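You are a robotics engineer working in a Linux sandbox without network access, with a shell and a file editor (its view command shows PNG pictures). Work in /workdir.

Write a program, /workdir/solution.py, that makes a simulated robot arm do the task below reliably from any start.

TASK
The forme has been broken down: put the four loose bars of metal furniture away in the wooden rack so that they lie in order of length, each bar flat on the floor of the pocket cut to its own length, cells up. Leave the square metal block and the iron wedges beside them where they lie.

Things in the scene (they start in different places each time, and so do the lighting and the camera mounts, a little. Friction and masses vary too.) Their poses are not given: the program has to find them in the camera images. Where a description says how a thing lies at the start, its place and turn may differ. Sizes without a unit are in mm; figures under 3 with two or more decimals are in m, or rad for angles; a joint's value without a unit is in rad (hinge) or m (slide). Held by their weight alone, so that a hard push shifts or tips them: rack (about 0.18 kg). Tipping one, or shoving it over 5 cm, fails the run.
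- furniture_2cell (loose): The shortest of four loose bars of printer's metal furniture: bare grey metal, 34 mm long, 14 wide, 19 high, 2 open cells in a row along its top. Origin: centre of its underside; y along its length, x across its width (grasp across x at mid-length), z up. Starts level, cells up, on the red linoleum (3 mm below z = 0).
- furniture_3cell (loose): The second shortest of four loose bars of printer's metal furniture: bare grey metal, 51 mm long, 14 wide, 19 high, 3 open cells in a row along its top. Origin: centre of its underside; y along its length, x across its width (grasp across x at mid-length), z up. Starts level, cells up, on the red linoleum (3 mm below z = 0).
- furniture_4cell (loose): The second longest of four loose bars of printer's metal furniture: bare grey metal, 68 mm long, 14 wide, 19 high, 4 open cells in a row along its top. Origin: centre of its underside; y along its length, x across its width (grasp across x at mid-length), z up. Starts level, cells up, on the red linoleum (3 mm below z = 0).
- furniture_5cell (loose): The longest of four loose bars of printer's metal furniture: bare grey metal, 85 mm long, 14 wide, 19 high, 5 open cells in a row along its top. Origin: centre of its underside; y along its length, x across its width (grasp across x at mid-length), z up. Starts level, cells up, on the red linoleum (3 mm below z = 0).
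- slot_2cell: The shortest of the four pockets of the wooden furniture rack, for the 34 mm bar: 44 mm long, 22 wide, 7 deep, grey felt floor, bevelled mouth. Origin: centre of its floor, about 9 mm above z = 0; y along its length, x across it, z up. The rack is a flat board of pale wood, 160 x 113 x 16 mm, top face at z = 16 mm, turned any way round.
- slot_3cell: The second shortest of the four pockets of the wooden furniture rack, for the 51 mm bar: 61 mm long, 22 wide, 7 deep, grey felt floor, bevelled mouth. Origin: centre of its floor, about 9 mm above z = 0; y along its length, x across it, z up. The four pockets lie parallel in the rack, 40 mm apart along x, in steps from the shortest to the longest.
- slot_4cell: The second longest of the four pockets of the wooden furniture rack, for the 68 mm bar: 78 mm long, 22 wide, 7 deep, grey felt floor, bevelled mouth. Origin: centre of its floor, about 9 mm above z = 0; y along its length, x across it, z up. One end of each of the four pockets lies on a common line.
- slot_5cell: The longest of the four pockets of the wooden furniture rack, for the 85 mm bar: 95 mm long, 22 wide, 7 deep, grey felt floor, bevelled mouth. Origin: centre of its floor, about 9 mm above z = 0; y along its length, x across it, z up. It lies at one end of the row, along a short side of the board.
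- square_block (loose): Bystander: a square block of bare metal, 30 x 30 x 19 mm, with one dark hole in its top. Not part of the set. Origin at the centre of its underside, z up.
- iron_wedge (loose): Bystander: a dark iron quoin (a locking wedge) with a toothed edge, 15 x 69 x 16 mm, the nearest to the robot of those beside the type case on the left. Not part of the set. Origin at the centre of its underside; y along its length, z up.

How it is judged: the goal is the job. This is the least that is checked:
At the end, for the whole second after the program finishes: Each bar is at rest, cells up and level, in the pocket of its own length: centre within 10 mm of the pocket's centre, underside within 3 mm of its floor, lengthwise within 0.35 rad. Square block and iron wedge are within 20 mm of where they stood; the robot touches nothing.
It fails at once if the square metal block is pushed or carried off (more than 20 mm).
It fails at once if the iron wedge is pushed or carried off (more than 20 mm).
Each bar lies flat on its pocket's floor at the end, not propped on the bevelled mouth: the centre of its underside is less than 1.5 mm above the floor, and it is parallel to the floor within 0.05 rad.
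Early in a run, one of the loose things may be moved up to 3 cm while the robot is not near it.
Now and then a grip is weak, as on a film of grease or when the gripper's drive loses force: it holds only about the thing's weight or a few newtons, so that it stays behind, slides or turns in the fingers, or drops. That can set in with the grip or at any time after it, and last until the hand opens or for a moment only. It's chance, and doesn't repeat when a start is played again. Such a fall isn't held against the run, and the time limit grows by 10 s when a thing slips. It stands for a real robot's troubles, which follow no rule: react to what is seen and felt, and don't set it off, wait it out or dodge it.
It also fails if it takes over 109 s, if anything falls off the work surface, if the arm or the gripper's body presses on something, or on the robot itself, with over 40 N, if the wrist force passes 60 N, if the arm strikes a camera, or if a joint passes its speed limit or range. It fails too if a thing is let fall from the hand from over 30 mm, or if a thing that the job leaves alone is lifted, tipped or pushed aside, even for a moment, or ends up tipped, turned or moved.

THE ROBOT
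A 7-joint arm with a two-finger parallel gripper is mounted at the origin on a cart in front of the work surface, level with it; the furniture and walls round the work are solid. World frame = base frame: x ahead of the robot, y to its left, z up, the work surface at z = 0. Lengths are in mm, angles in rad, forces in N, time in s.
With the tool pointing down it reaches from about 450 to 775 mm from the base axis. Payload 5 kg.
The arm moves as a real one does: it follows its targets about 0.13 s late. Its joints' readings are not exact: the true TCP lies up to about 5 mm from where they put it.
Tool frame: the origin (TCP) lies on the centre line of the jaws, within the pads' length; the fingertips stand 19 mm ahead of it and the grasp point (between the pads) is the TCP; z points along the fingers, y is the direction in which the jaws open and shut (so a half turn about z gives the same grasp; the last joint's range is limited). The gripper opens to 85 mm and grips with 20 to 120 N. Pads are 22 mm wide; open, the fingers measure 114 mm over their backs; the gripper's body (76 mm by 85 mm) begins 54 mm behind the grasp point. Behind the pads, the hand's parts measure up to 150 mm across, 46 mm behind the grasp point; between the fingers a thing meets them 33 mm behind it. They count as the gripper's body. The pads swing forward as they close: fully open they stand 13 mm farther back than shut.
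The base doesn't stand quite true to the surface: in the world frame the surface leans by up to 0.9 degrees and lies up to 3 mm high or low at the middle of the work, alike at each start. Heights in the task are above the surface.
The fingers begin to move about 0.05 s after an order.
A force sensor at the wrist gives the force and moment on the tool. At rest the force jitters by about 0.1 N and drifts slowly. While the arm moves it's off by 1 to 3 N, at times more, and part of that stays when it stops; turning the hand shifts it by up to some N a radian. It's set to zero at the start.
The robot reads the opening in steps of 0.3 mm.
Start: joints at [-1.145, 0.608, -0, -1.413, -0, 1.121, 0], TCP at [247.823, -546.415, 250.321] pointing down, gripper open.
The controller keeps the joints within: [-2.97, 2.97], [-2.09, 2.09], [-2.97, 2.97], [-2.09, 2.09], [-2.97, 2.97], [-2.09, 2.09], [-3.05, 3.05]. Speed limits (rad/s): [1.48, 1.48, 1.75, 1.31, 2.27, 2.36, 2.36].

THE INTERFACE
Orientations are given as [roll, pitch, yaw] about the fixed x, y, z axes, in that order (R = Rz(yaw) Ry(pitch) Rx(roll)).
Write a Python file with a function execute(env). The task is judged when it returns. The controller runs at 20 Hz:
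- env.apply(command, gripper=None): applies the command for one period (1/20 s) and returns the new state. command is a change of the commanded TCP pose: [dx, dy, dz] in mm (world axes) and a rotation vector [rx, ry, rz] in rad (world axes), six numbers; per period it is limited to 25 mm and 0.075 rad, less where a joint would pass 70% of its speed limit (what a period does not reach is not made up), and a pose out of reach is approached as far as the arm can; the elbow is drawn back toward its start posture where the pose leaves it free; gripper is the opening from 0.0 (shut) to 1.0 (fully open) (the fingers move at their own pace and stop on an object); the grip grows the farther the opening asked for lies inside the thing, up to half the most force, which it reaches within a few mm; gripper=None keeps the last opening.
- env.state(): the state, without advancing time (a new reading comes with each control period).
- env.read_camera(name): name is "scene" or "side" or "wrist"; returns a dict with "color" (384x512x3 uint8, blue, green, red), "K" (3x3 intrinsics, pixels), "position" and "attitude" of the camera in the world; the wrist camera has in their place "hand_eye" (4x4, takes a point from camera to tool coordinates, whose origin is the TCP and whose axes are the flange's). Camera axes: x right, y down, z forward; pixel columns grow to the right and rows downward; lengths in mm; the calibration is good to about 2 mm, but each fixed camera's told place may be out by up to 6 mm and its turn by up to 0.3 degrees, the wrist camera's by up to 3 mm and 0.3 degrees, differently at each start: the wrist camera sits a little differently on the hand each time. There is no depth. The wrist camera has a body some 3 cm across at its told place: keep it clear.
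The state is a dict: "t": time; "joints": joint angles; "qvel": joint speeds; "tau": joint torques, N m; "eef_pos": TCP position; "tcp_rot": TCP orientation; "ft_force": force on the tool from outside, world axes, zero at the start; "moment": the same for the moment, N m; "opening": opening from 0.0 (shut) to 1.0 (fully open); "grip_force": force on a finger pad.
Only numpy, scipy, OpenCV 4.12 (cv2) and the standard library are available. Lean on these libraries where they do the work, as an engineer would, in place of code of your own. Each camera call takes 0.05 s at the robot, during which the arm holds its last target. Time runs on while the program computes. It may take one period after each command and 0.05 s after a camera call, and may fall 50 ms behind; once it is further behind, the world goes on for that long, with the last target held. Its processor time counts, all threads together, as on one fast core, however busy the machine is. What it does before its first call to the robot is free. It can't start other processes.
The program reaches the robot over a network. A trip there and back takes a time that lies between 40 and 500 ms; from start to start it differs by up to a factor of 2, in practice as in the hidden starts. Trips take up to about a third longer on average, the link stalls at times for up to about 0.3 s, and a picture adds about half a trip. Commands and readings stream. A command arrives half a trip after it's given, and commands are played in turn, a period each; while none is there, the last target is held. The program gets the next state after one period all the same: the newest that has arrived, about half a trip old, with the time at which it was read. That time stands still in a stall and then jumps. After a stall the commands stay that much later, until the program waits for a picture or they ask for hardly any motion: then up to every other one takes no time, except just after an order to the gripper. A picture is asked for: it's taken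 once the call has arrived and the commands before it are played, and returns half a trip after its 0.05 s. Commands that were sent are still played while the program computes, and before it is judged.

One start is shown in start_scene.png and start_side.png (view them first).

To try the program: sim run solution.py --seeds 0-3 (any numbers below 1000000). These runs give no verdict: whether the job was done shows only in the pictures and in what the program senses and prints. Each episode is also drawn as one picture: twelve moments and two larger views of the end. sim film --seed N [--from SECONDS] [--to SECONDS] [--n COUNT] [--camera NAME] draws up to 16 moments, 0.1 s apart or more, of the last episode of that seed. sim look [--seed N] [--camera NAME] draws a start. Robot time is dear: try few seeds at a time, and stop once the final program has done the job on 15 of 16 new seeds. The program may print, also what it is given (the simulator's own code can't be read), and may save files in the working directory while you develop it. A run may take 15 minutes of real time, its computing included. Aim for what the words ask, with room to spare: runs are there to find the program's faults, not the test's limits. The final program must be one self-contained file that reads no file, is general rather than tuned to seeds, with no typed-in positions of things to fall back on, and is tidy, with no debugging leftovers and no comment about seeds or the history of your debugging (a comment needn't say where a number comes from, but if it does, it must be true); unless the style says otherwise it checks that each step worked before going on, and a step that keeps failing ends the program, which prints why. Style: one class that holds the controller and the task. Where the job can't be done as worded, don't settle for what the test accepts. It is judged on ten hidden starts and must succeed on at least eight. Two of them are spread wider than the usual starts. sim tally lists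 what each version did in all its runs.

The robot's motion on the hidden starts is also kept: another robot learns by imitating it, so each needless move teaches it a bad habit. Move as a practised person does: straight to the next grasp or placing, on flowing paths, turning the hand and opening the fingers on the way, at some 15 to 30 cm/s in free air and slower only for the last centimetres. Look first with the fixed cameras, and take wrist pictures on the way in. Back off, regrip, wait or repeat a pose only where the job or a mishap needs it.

View /workdir/start_scene.png

View /workdir/start_side.png

```bash
cd /workdir; ls -la; sim --help; sim run --help; sim look --help; sim film --help; nproc; python3 -V
```

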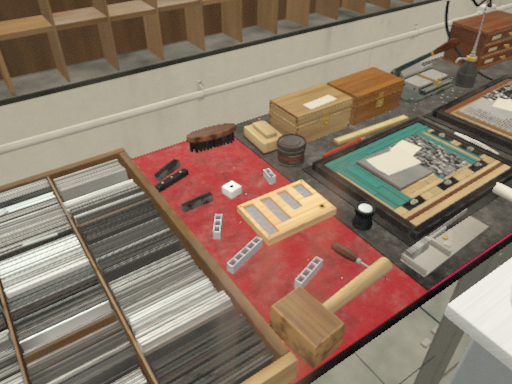

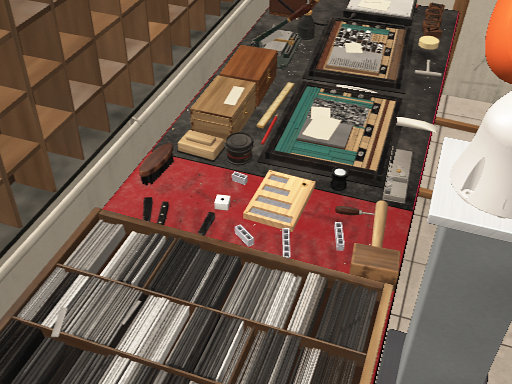

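```text
total 716
drwxr-xr-x  3 agent agent   4096 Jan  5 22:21 .
drwxr-xr-x 23 root  root    4096 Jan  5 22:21 ..
drwxr-xr-x  2 agent agent   4096 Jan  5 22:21 pics
-rw-r--r--  1 agent agent 354968 Jan  1  1970 start_scene.png
-rw-r--r--  1 agent agent 360975 Jan  1  1970 start_side.png
usage: sim [-h] {run,look,film,tally} ...

positional arguments:
  {run,look,film,tally}

options:
  -h, --help            show this help message and exit
usage: sim run [-h] [--seeds SEEDS] [--film] program

positional arguments:
  program

options:
  -h, --help     show this help message and exit
  --seeds SEEDS
  --film
usage: sim look [-h] [--seed SEED] [--camera CAMERA]

options:
  -h, --help       show this help message and exit
  --seed SEED
  --camera CAMERA
usage: sim film [-h] [--seed SEED] [--from START] [--to STOP] [--n N]
                [--camera CAMERA]

options:
  -h, --help       show this help message and exit
  --seed SEED
  --from START
  --to STOP
  --n N
  --camera CAMERA
4
Python 3.13.15
```

```bash
cd /workdir; for s in 0 1 2 3 4 5; do sim look --seed $s; done; sim look --seed 0 --camera wrist; ls -la pics; sim tally
```

```text
picture: /workdir/pics/look_1.png
picture: /workdir/pics/look_2.png
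picture: /workdir/pics/look_3.png
picture: /workdir/pics/look_4.png
picture: /workdir/pics/look_5.png
picture: /workdir/pics/look_6.png
picture: /workdir/pics/look_7.png
total 2424
drwxr-xr-x 2 agent agent   4096 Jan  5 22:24 .
drwxr-xr-x 3 agent agent   4096 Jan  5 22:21 ..
-rw-r--r-- 1 agent agent 350353 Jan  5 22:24 look_1.png
-rw-r--r-- 1 agent agent 359367 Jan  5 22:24 look_2.png
-rw-r--r-- 1 agent agent 357688 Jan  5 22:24 look_3.png
-rw-r--r-- 1 agent agent 361507 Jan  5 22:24 look_4.png
-rw-r--r-- 1 agent agent 364661 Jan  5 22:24 look_5.png
-rw-r--r-- 1 agent agent 370499 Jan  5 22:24 look_6.png
-rw-r--r-- 1 agent agent 292013 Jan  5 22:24 look_7.png
no runs yet
```

```bash
cd /workdir; python3 -c "
import cv2,numpy as np
im=[cv2.imread(f'pics/look_{i}.png') for i in range(1,8)]
print([i.shape for i in im])
cv2.imwrite('m.png',np.vstack([np.hstack(im[:3]),np.hstack(im[3:6])]))"
```

View /workdir/m.png

View /workdir/pics/look_7.png

```text
[(384, 512, 3), (384, 512, 3), (384, 512, 3), (384, 512, 3), (384, 512, 3), (384, 512, 3), (384, 512, 3)]
```

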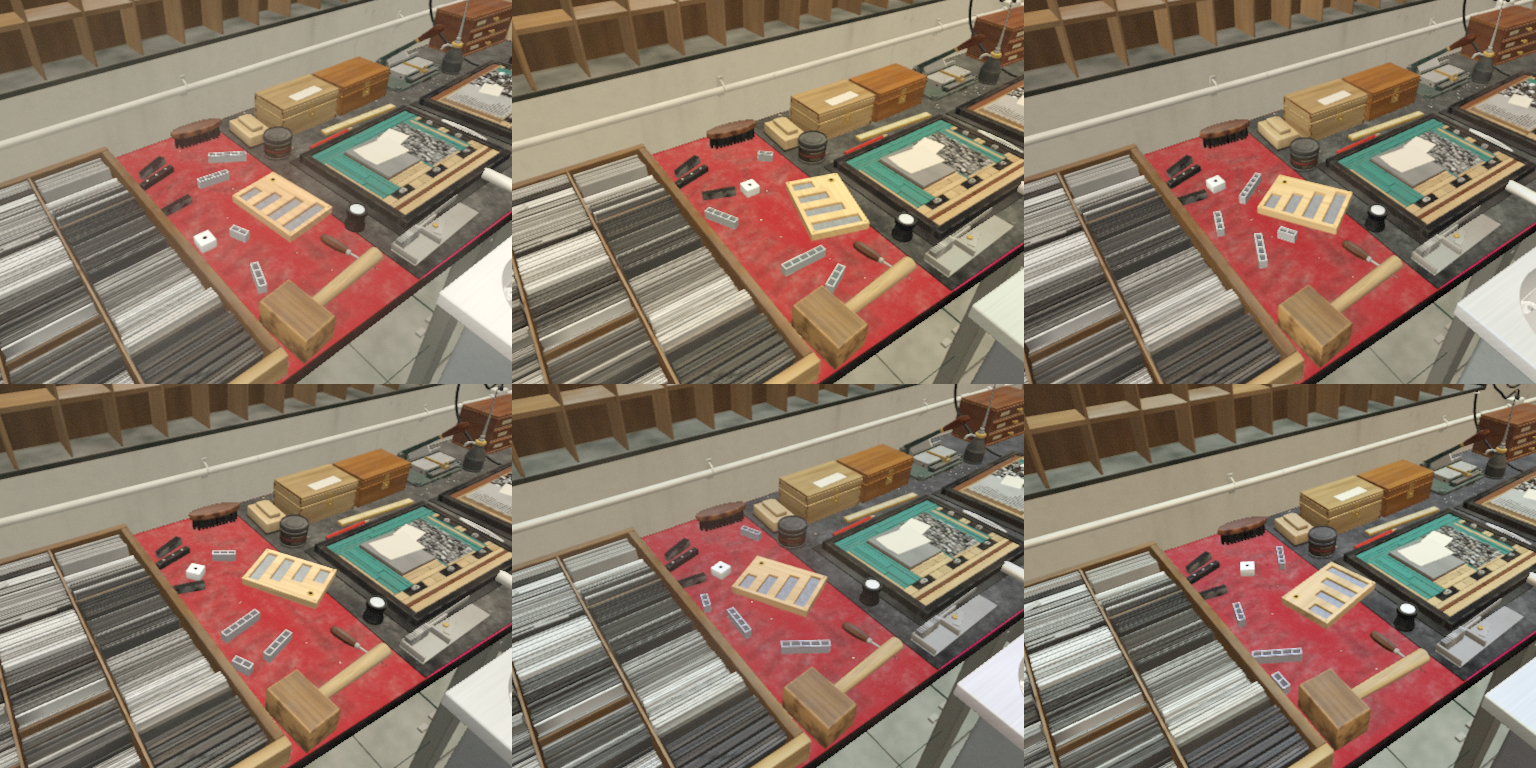

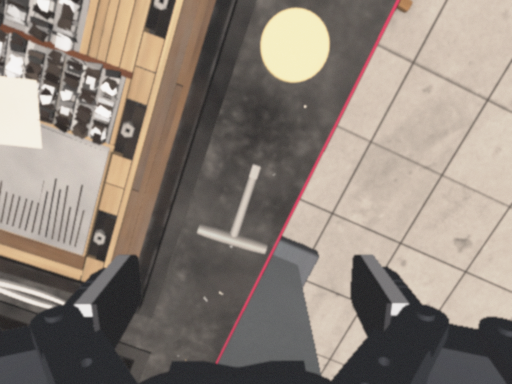

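```bash
cd /workdir; mkdir -p data; cat > probe.py <<'E'
import numpy as np, pickle, time
from scipy.spatial.transform import Rotation as Ro
def execute(env):
    D=[];L=[]
    s=env.state(); print(s)
    def shot(n):
        t0=env.state()['t']; c=env.read_camera(n); s=env.state(); D.append((n,c,s)); print(n,t0,s['t'],{k:v for k,v in c.items() if k!='color'} if len(D)<4 else s['eef_pos'])
    for n in('scene','side','wrist'): shot(n)
    cur=[np.array(s['eef_pos']),Ro.from_euler('xyz',s['tcp_rot'])]
    def go(p,yaw,T,g=None):
        R=Ro.from_euler('xyz',[np.pi,0,yaw]); d=np.array(p)-cur[0]; r=(R*cur[1].inv()).as_rotvec(); n=int(T*20)
        u=np.linspace(0,1,n+1); u=np.diff(u*u*(3-2*u))
        for k in u:
            s=env.apply(np.r_[d*k,r*k],g); cur[0]=cur[0]+d*k; L.append((cur[0].copy(),s))
        cur[1]=R
    def wait(n,g=None):
        for i in range(n): s=env.apply(np.zeros(6),g); L.append((cur[0].copy(),s))
    go([560,0,280],np.pi,3.5); shot('wrist'); wait(10); shot('wrist')
    go([560,60,150],np.pi,1.2,0.45); wait(10); shot('wrist')
    go([560,60,150],np.pi/2,1.8,0.17); wait(10); shot('wrist')
    go([560,60,80],np.pi/2,1.0,0.0); wait(10); shot('wrist')
    shot('scene');shot('side')
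    pickle.dump((D,L),open('data/probe_%d.pkl'%int(time.time()),'wb'))
E
sim run probe.py --seeds 0; ls data
```

```text
seed 0: ran (12.3 s)
  peaks (forces smoothed over 0.04 s; joint_speed as a share of its limit): {'wrist_N': 1.58, 'joint_speed': 0.7}
  printed:
    {'t': 0.0, 'joints': array([-1.14500531e+00,  6.07797131e-01,  1.00836528e-05, -1.41319765e+00,
           -5.74246501e-08,  1.12058711e+00,  9.97169363e-06]), 'qvel': array([-0.00389154, -0.00150472, -0.00316075, -0.0001088 ,  0.00172777,
            0.00519776,  0.00069671]), 'tau': array([ 7.81702057e-01, -5.83206954e+01, -1.66691444e-01,  2.38008339e+01,
           -6.08899956e-01,  1.80380909e-02,  6.11318020e-03]), 'eef_pos': array([ 247.82686339, -546.41845231,  250.32366388]), 'tcp_rot': array([-3.14158695e+00, -1.07651020e-05, -1.14500698e+00]), 'ft_force': array([0., 0., 0.]), 'moment': array([-0.00263328, -0.0017033 , -0.00396087]), 'grip_force': 0.0, 'opening': 1.001592505854801}
    scene 0.0 0.1083 {'K': array([[435.80771368,   0.        , 252.94388079],
           [  0.        , 435.80771368, 191.83400538],
           [  0.        ,   0.        ,   1.        ]]), 'position': array([-33.3725505 , 644.6799426 , 564.08878476]), 'attitude': array([-2.2539894 ,  0.00991945, -2.20586648])}
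    side 0.1083 0.2583 {'K': array([[612.56946984,   0.        , 253.78882501],
           [  0.        , 612.56946984, 191.52855255],
           [  0.        ,   0.        ,   1.        ]]), 'position': array([ 184.54019557, 1245.42826929,  887.74192008]), 'attitude': array([-2.26091171e+00, -2.46882641e-03, -2.82668872e+00])}
    wrist 0.2583 0.4417 {'K': array([[351.94607377,   0.        , 257.82857519],
           [  0.        , 351.94607377, 193.99517987],
           [  0.        ,   0.        ,   1.        ]]), 'hand_eye': array([[ 4.15472168e-04, -9.62988687e-01, -2.69541491e-01,
             6.85109895e+01],
           [ 9.99999577e-01,  6.21360959e-04, -6.78528498e-04,
             7.03070305e+00],
           [ 8.20897827e-04, -2.69541095e-01,  9.62988538e-01,
            -1.22944307e+02],
           [ 0.00000000e+00,  0.00000000e+00,  0.00000000e+00,
             1.00000000e+00]])}
    wrist 3.9417 4.0917 [559.46208086  -0.80711991 279.86837686]
    wrist 4.5917 4.7417 [ 5.59992134e+02 -2.38833417e-03  2.79993541e+02]
    wrist 6.4417 6.5917 [560.00515983  60.00612381 150.00054556]
    wrist 8.8917 9.0417 [515.95386212  11.2267957  138.27044842]
    wrist 10.5417 10.6917 [515.62237375  10.85138879  68.2846388 ]
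    scene 10.6917 10.825 [515.62267542  10.85304017  68.28624394]
    side 10.825 10.9667 [515.62219396  10.85084542  68.28912039]
seed 0 drawn, picture: /workdir/pics/film_1_0.png
1 run
probe_1799187903.pkl
```

```bash
cd /workdir; cat > v.py <<'E'
import pickle,glob,cv2,numpy as np
np.set_printoptions(precision=3,suppress=True,linewidth=200)
D,L=pickle.load(open(sorted(glob.glob('data/probe*'))[-1],'rb'))
im=[cv2.resize(c['color'],None,fx=1.8,fy=1.8,interpolation=cv2.INTER_CUBIC) for n,c,s in D[4:8]]
cv2.imwrite('m.png',np.vstack([np.hstack(im[:2]),np.hstack(im[2:])]))
for p,s in L[::3]: print('%.2f'%s['t'],p,s['eef_pos'],s['tcp_rot'],s['joints'],'%.3f'%s['opening'],s['grip_force'],s['ft_force'])
E
python3 v.py
```

View /workdir/m.png

```text
0.50 [ 248.016 -546.087  250.342] [ 247.818 -546.414  250.323] [ 3.142  0.    -1.145] [-1.145  0.608 -0.    -1.413 -0.     1.121 -0.   ] 1.002 0.0 [-0.019 -0.073  0.033]
0.65 [ 250.768 -541.27   250.603] [ 248.021 -546.071  250.334] [-3.142 -0.    -1.146] [-1.144  0.607 -0.    -1.414  0.     1.12   0.002] 1.002 0.0 [-0.178 -0.157  0.22 ]
0.79 [ 256.568 -531.119  251.155] [ 249.91  -542.619  250.475] [ 3.142  0.    -1.159] [-1.138  0.602 -0.002 -1.422  0.001  1.117  0.019] 1.002 0.0 [-0.641  0.093 -0.32 ]
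0.94 [ 265.119 -516.15   251.968] [ 254.886 -534.041  250.974] [ 3.142  0.    -1.191] [-1.12   0.589 -0.007 -1.442  0.005  1.11   0.062] 1.002 0.0 [-0.639 -1.273 -0.501]
1.10 [ 276.128 -496.881  253.014] [ 263.184 -519.62   251.773] [ 3.142  0.    -1.243] [-1.091  0.569 -0.015 -1.474  0.009  1.099  0.135] 1.002 0.0 [-0.221 -0.384 -0.455]
1.24 [ 289.299 -473.826  254.266] [ 273.014 -502.526  252.714] [ 3.142 -0.    -1.306] [-1.056  0.545 -0.024 -1.509  0.014  1.087  0.222] 1.002 0.0 [-0.878  0.2   -0.201]
1.39 [ 304.338 -447.502  255.696] [ 285.614 -480.604  253.918] [ 3.142 -0.    -1.386] [-1.01   0.517 -0.035 -1.551  0.019  1.074  0.337] 1.002 0.0 [-0.138  0.474 -0.694]
1.55 [ 320.95  -418.426  257.275] [ 301.02  -453.762  255.388] [ 3.142 -0.    -1.484] [-0.951  0.485 -0.046 -1.598  0.024  1.059  0.48 ] 1.002 0.0 [-0.038  0.298 -0.1  ]
1.69 [ 338.839 -387.113  258.976] [ 316.368 -427.015  256.855] [ 3.142 -0.    -1.582] [-0.892  0.456 -0.055 -1.638  0.028  1.048  0.627] 1.002 0.0 [ 0.015 -0.835 -0.712]
1.85 [ 357.712 -354.079  260.77 ] [ 334.936 -394.616  258.615] [ 3.142 -0.    -1.7  ] [-0.818  0.426 -0.064 -1.679  0.031  1.037  0.808] 1.002 0.0 [ 1.106 -0.668 -0.547]
2.00 [ 377.272 -319.841  262.629] [ 353.6   -362.021  260.381] [ 3.142 -0.    -1.819] [-0.742  0.4   -0.071 -1.713  0.032  1.03   0.996] 1.002 0.0 [ 0.308 -0.546 -0.119]
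2.15 [ 397.226 -284.915  264.526] [ 372.999 -328.117  262.217] [ 3.142 -0.    -1.943] [-0.662  0.379 -0.075 -1.739  0.032  1.025  1.195] 1.002 0.0 [-0.148  0.215 -0.621]
2.29 [ 417.278 -249.817  266.432] [ 391.753 -295.321  263.989] [-3.142 -0.    -2.063] [-0.585  0.364 -0.076 -1.756  0.032  1.024  1.39 ] 1.002 0.0 [ 1.157 -0.142  0.243]
2.45 [ 437.133 -215.063  268.32 ] [ 412.885 -258.36   265.995] [-3.142  0.    -2.198] [-0.498  0.354 -0.076 -1.764  0.031  1.025  1.613] 1.002 0.0 [ 0.518  0.133 -0.491]
2.60 [ 456.497 -181.169  270.161] [ 432.752 -223.561  267.88 ] [-3.142  0.    -2.325] [-0.416  0.351 -0.075 -1.762  0.03   1.03   1.823] 1.002 0.0 [ 0.392 -1.725 -0.442]
2.75 [ 475.074 -148.651  271.927] [ 452.197 -189.499  269.73 ] [-3.142  0.    -2.45 ] [-0.337  0.356 -0.074 -1.75   0.03   1.037  2.028] 1.002 0.0 [ 1.404 -0.129 -1.114]
2.89 [ 492.571 -118.026  273.59 ] [ 469.902 -158.449  271.418] [ 3.142  0.    -2.563] [-0.267  0.365 -0.074 -1.731  0.03   1.046  2.213] 1.002 0.0 [ 0.845 -2.083  0.425]
3.05 [508.691 -89.81  275.122] [ 488.625 -125.591  273.204] [ 3.142  0.    -2.683] [-0.194  0.381 -0.074 -1.703  0.032  1.058  2.406] 1.002 0.0 [ 1.083 -2.156  0.481]
3.20 [523.14  -64.519 276.496] [505.027 -96.795 274.772] [ 3.142  0.    -2.788] [-0.131  0.4   -0.075 -1.672  0.033  1.071  2.572] 1.002 0.0 [ 0.409 -1.679 -0.309]
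3.35 [535.623 -42.668 277.683] [519.824 -70.776 276.182] [ 3.142  0.    -2.883] [-0.076  0.42  -0.078 -1.638  0.036  1.085  2.719] 1.002 0.0 [ 0.533 -2.5    0.118]
3.50 [545.846 -24.775 278.654] [532.723 -48.073 277.403] [ 3.142  0.    -2.966] [-0.03   0.441 -0.081 -1.604  0.039  1.098  2.846] 1.002 0.0 [ 1.42  -0.825 -0.769]
3.64 [553.513 -11.355 279.383] [542.898 -30.155 278.366] [ 3.142  0.    -3.031] [ 0.01   0.459 -0.09  -1.575  0.044  1.11   2.941] 1.002 0.0 [ 0.297 -1.462 -1.289]
3.80 [558.329  -2.925 279.841] [551.623 -14.776 279.116] [ 3.141 -0.    -3.088] [ 0.072  0.477 -0.136 -1.547  0.07   1.122  3.008] 1.002 0.0 [ 1.063 -1.79   0.236]
3.94 [560.  -0. 280.] [556.834  -5.51  279.553] [ 3.141 -0.    -3.121] [ 0.138  0.492 -0.207 -1.53   0.108  1.131  3.03 ] 1.002 0.0 [ 0.383 -0.98  -0.817]
4.25 [560.  -0. 280.] [559.95   -0.033 279.971] [-3.142  0.    -3.141] [ 0.187  0.502 -0.263 -1.519  0.139  1.138  3.037] 1.002 0.0 [ 0.861 -1.674 -0.082]
4.40 [560.  -0. 280.] [559.993   0.006 279.998] [-3.142  0.    -3.142] [ 0.187  0.503 -0.264 -1.519  0.139  1.138  3.038] 1.002 0.0 [ 0.59  -1.693 -0.254]
4.55 [560.  -0. 280.] [559.997   0.005 279.996] [-3.142  0.    -3.142] [ 0.188  0.503 -0.264 -1.519  0.139  1.138  3.038] 1.002 0.0 [ 0.799 -1.669 -0.216]
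4.84 [560.      1.181 277.442] [559.998   0.007 279.988] [-3.142  0.    -3.142] [ 0.188  0.503 -0.264 -1.519  0.139  1.138  3.038] 1.002 0.0 [ 0.732 -1.675 -0.046]
4.98 [560.      6.727 265.424] [560.063   0.913 277.978] [-3.142  0.     3.141] [ 0.191  0.505 -0.267 -1.522  0.141  1.134  3.038] 0.803 0.0 [ 0.843 -2.367  0.672]
5.14 [560.     15.556 246.296] [560.103   5.842 267.305] [3.142 0.    3.141] [ 0.207  0.518 -0.278 -1.534  0.152  1.111  3.038] 0.529 0.0 [-0.36  -2.79  -0.831]
5.29 [560.     26.259 223.106] [560.127  14.062 249.564] [ 3.141  0.    -3.142] [ 0.233  0.54  -0.294 -1.552  0.17   1.075  3.039] 0.449 0.0 [ 1.031 -1.947 -0.698]
5.43 [560.     37.431 198.9  ] [560.155  23.308 229.643] [ 3.141  0.    -3.142] [ 0.26   0.567 -0.309 -1.57   0.191  1.035  3.04 ] 0.449 0.0 [ 0.625 -2.258 -0.076]
5.58 [560.     47.665 176.726] [560.137  34.276 205.935] [ 3.141 -0.    -3.141] [ 0.289  0.601 -0.323 -1.587  0.217  0.989  3.041] 0.449 0.0 [ 0.008 -1.867  0.259]
5.74 [560.     55.556 159.63 ] [560.079  45.311 182.061] [ 3.141 -0.    -3.141] [ 0.315  0.638 -0.333 -1.601  0.243  0.943  3.041] 0.449 0.0 [ 0.915 -1.896  0.305]
5.88 [560.     59.696 150.658] [560.005  53.305 164.678] [ 3.141 -0.    -3.141] [ 0.332  0.667 -0.338 -1.608  0.262  0.912  3.042] 0.449 0.0 [ 0.748 -2.296 -0.076]
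6.04 [560.  60. 150.] [559.909  58.66  152.989] [ 3.142 -0.    -3.141] [ 0.343  0.686 -0.34  -1.612  0.275  0.891  3.042] 0.449 0.0 [ 0.763 -1.47  -0.805]
6.18 [560.  60. 150.] [559.938  59.856 150.324] [-3.142 -0.    -3.142] [ 0.346  0.691 -0.34  -1.613  0.278  0.886  3.042] 0.449 0.0 [ 0.659 -1.595 -0.296]
6.34 [560.  60. 150.] [559.983  59.982 150.021] [-3.142 -0.    -3.142] [ 0.346  0.691 -0.341 -1.613  0.279  0.885  3.042] 0.449 0.0 [ 0.9   -1.753 -0.445]
6.63 [560.  60. 150.] [559.992  60.007 149.999] [ 3.142  0.    -3.142] [ 0.346  0.691 -0.341 -1.613  0.279  0.885  3.042] 0.449 0.0 [ 0.733 -1.62  -0.187]
6.78 [560.  60. 150.] [559.985  59.97  150.   ] [ 3.142 -0.     3.138] [ 0.35   0.692 -0.347 -1.613  0.284  0.886  3.042] 0.323 0.0 [ 0.384 -1.776 -0.287]
6.94 [560.  60. 150.] [559.818  59.828 149.791] [ 3.142 -0.001  3.094] [ 0.397  0.705 -0.415 -1.613  0.341  0.897  3.044] 0.170 0.0 [ 0.39  -1.669  0.093]
7.09 [560.  60. 150.] [559.338  59.578 149.194] [-3.141 -0.003  3.009] [ 0.487  0.737 -0.551 -1.613  0.456  0.926  3.046] 0.170 0.0 [ 0.006 -1.467  0.212]
7.24 [560.  60. 150.] [558.639  59.146 148.316] [-3.14  -0.006  2.899] [ 0.597  0.796 -0.728 -1.613  0.61   0.979  3.048] 0.170 0.0 [ 0.907 -1.688 -0.927]
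7.39 [560.  60. 150.] [557.595  58.159 147.024] [-3.138 -0.01   2.789] [ 0.698  0.881 -0.91  -1.613  0.775  1.057  3.049] 0.170 0.0 [ 0.196 -1.798  0.676]
7.54 [560.  60. 150.] [556.014  56.225 145.109] [-3.134 -0.016  2.684] [ 0.781  0.995 -1.093 -1.613  0.945  1.166  3.05 ] 0.170 0.0 [ 0.347 -1.356 -0.355]
7.69 [560.  60. 150.] [554.064  52.627 142.771] [-3.129 -0.024  2.59 ] [ 0.837  1.138 -1.274 -1.614  1.116  1.306  3.051] 0.170 0.0 [-0.168 -1.607  0.041]
7.84 [560.  60. 150.] [552.104  45.155 140.772] [-3.124 -0.031  2.513] [ 0.857  1.292 -1.441 -1.615  1.275  1.463  3.052] 0.170 0.0 [ 0.532 -1.735  0.012]
7.98 [560.  60. 150.] [548.88   35.929 139.918] [-3.123 -0.036  2.455] [ 0.852  1.439 -1.59  -1.625  1.417  1.617  3.052] 0.170 0.0 [-0.501 -3.186 -0.074]
8.14 [560.  60. 150.] [542.943  32.579 138.424] [-3.124 -0.038  2.424] [ 0.842  1.584 -1.732 -1.645  1.552  1.769  3.053] 0.170 0.0 [-0.224 -1.803 -1.17 ]
8.28 [560.  60. 150.] [533.141  28.373 137.53 ] [-3.128 -0.041  2.396] [ 0.845  1.606 -1.75  -1.68   1.569  1.792  3.053] 0.170 0.0 [ 0.633 -0.935 -0.436]
8.43 [560.  60. 150.] [521.557  17.118 138.02 ] [-3.138 -0.043  2.348] [ 0.84   1.605 -1.75  -1.724  1.57   1.796  3.053] 0.170 0.0 [-1.324 -3.584 -0.05 ]
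8.59 [560.  60. 150.] [516.596  11.851 138.238] [ 3.141 -0.043  2.326] [ 0.837  1.605 -1.751 -1.743  1.571  1.797  3.053] 0.170 0.0 [-0.552 -2.559 -0.509]
8.73 [560.  60. 150.] [516.029  11.293 138.27 ] [ 3.141 -0.043  2.324] [ 0.836  1.605 -1.751 -1.745  1.571  1.797  3.053] 0.170 0.0 [-0.063 -2.269 -0.148]
8.89 [560.  60. 150.] [515.963  11.224 138.272] [ 3.14  -0.043  2.324] [ 0.836  1.605 -1.751 -1.745  1.571  1.797  3.053] 0.170 0.0 [-0.283 -2.187 -0.179]
9.19 [560.     60.    145.748] [515.98   11.226 138.139] [ 3.14  -0.043  2.324] [ 0.837  1.605 -1.75  -1.745  1.571  1.797  3.053] 0.115 0.0 [-0.289 -2.53   0.282]
9.34 [560.    60.   134.88] [515.979  11.205 134.539] [ 3.14  -0.043  2.324] [ 0.838  1.605 -1.741 -1.747  1.572  1.787  3.054] 0.000 0.0 [ 0.429 -1.962  0.498]
9.45 [560.     60.    120.233] [515.998  11.175 128.15 ] [ 3.14  -0.043  2.324] [ 0.841  1.603 -1.722 -1.749  1.573  1.769  3.054] 0.000 0.0 [-0.214 -2.226  0.758]
9.63 [560.    60.   104.64] [515.803  11.055 114.949] [ 3.14  -0.044  2.324] [ 0.845  1.608 -1.694 -1.752  1.583  1.742  3.054] 0.000 0.0 [ 0.187 -2.344  0.916]
9.79 [560.     60.     90.938] [515.8    10.868 101.53 ] [ 3.14  -0.043  2.324] [ 0.849  1.596 -1.648 -1.755  1.579  1.695  3.054] 0.000 0.0 [-0.537 -1.877  0.337]
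9.93 [560.    60.    81.96] [515.719  10.815  87.727] [ 3.14  -0.044  2.324] [ 0.851  1.583 -1.601 -1.756  1.575  1.647  3.054] 0.000 0.0 [-0.89  -1.942 -0.477]
10.09 [560.  60.  80.] [515.628  10.786  75.267] [ 3.14  -0.044  2.324] [ 0.852  1.572 -1.56  -1.757  1.572  1.604  3.054] 0.000 0.0 [ 0.095 -1.973 -0.211]
10.23 [560.  60.  80.] [515.608  10.863  69.589] [ 3.14  -0.044  2.324] [ 0.852  1.565 -1.539 -1.756  1.568  1.582  3.054] 0.000 0.0 [-0.508 -2.315 -0.772]
10.39 [560.  60.  80.] [515.619  10.86   68.415] [ 3.14  -0.044  2.324] [ 0.852  1.563 -1.535 -1.756  1.567  1.578  3.054] 0.000 0.0 [-0.185 -2.341 -0.388]
10.54 [560.  60.  80.] [515.617  10.853  68.295] [ 3.14  -0.044  2.324] [ 0.852  1.563 -1.534 -1.756  1.567  1.577  3.054] 0.000 0.0 [-0.116 -2.284 -0.036]
```

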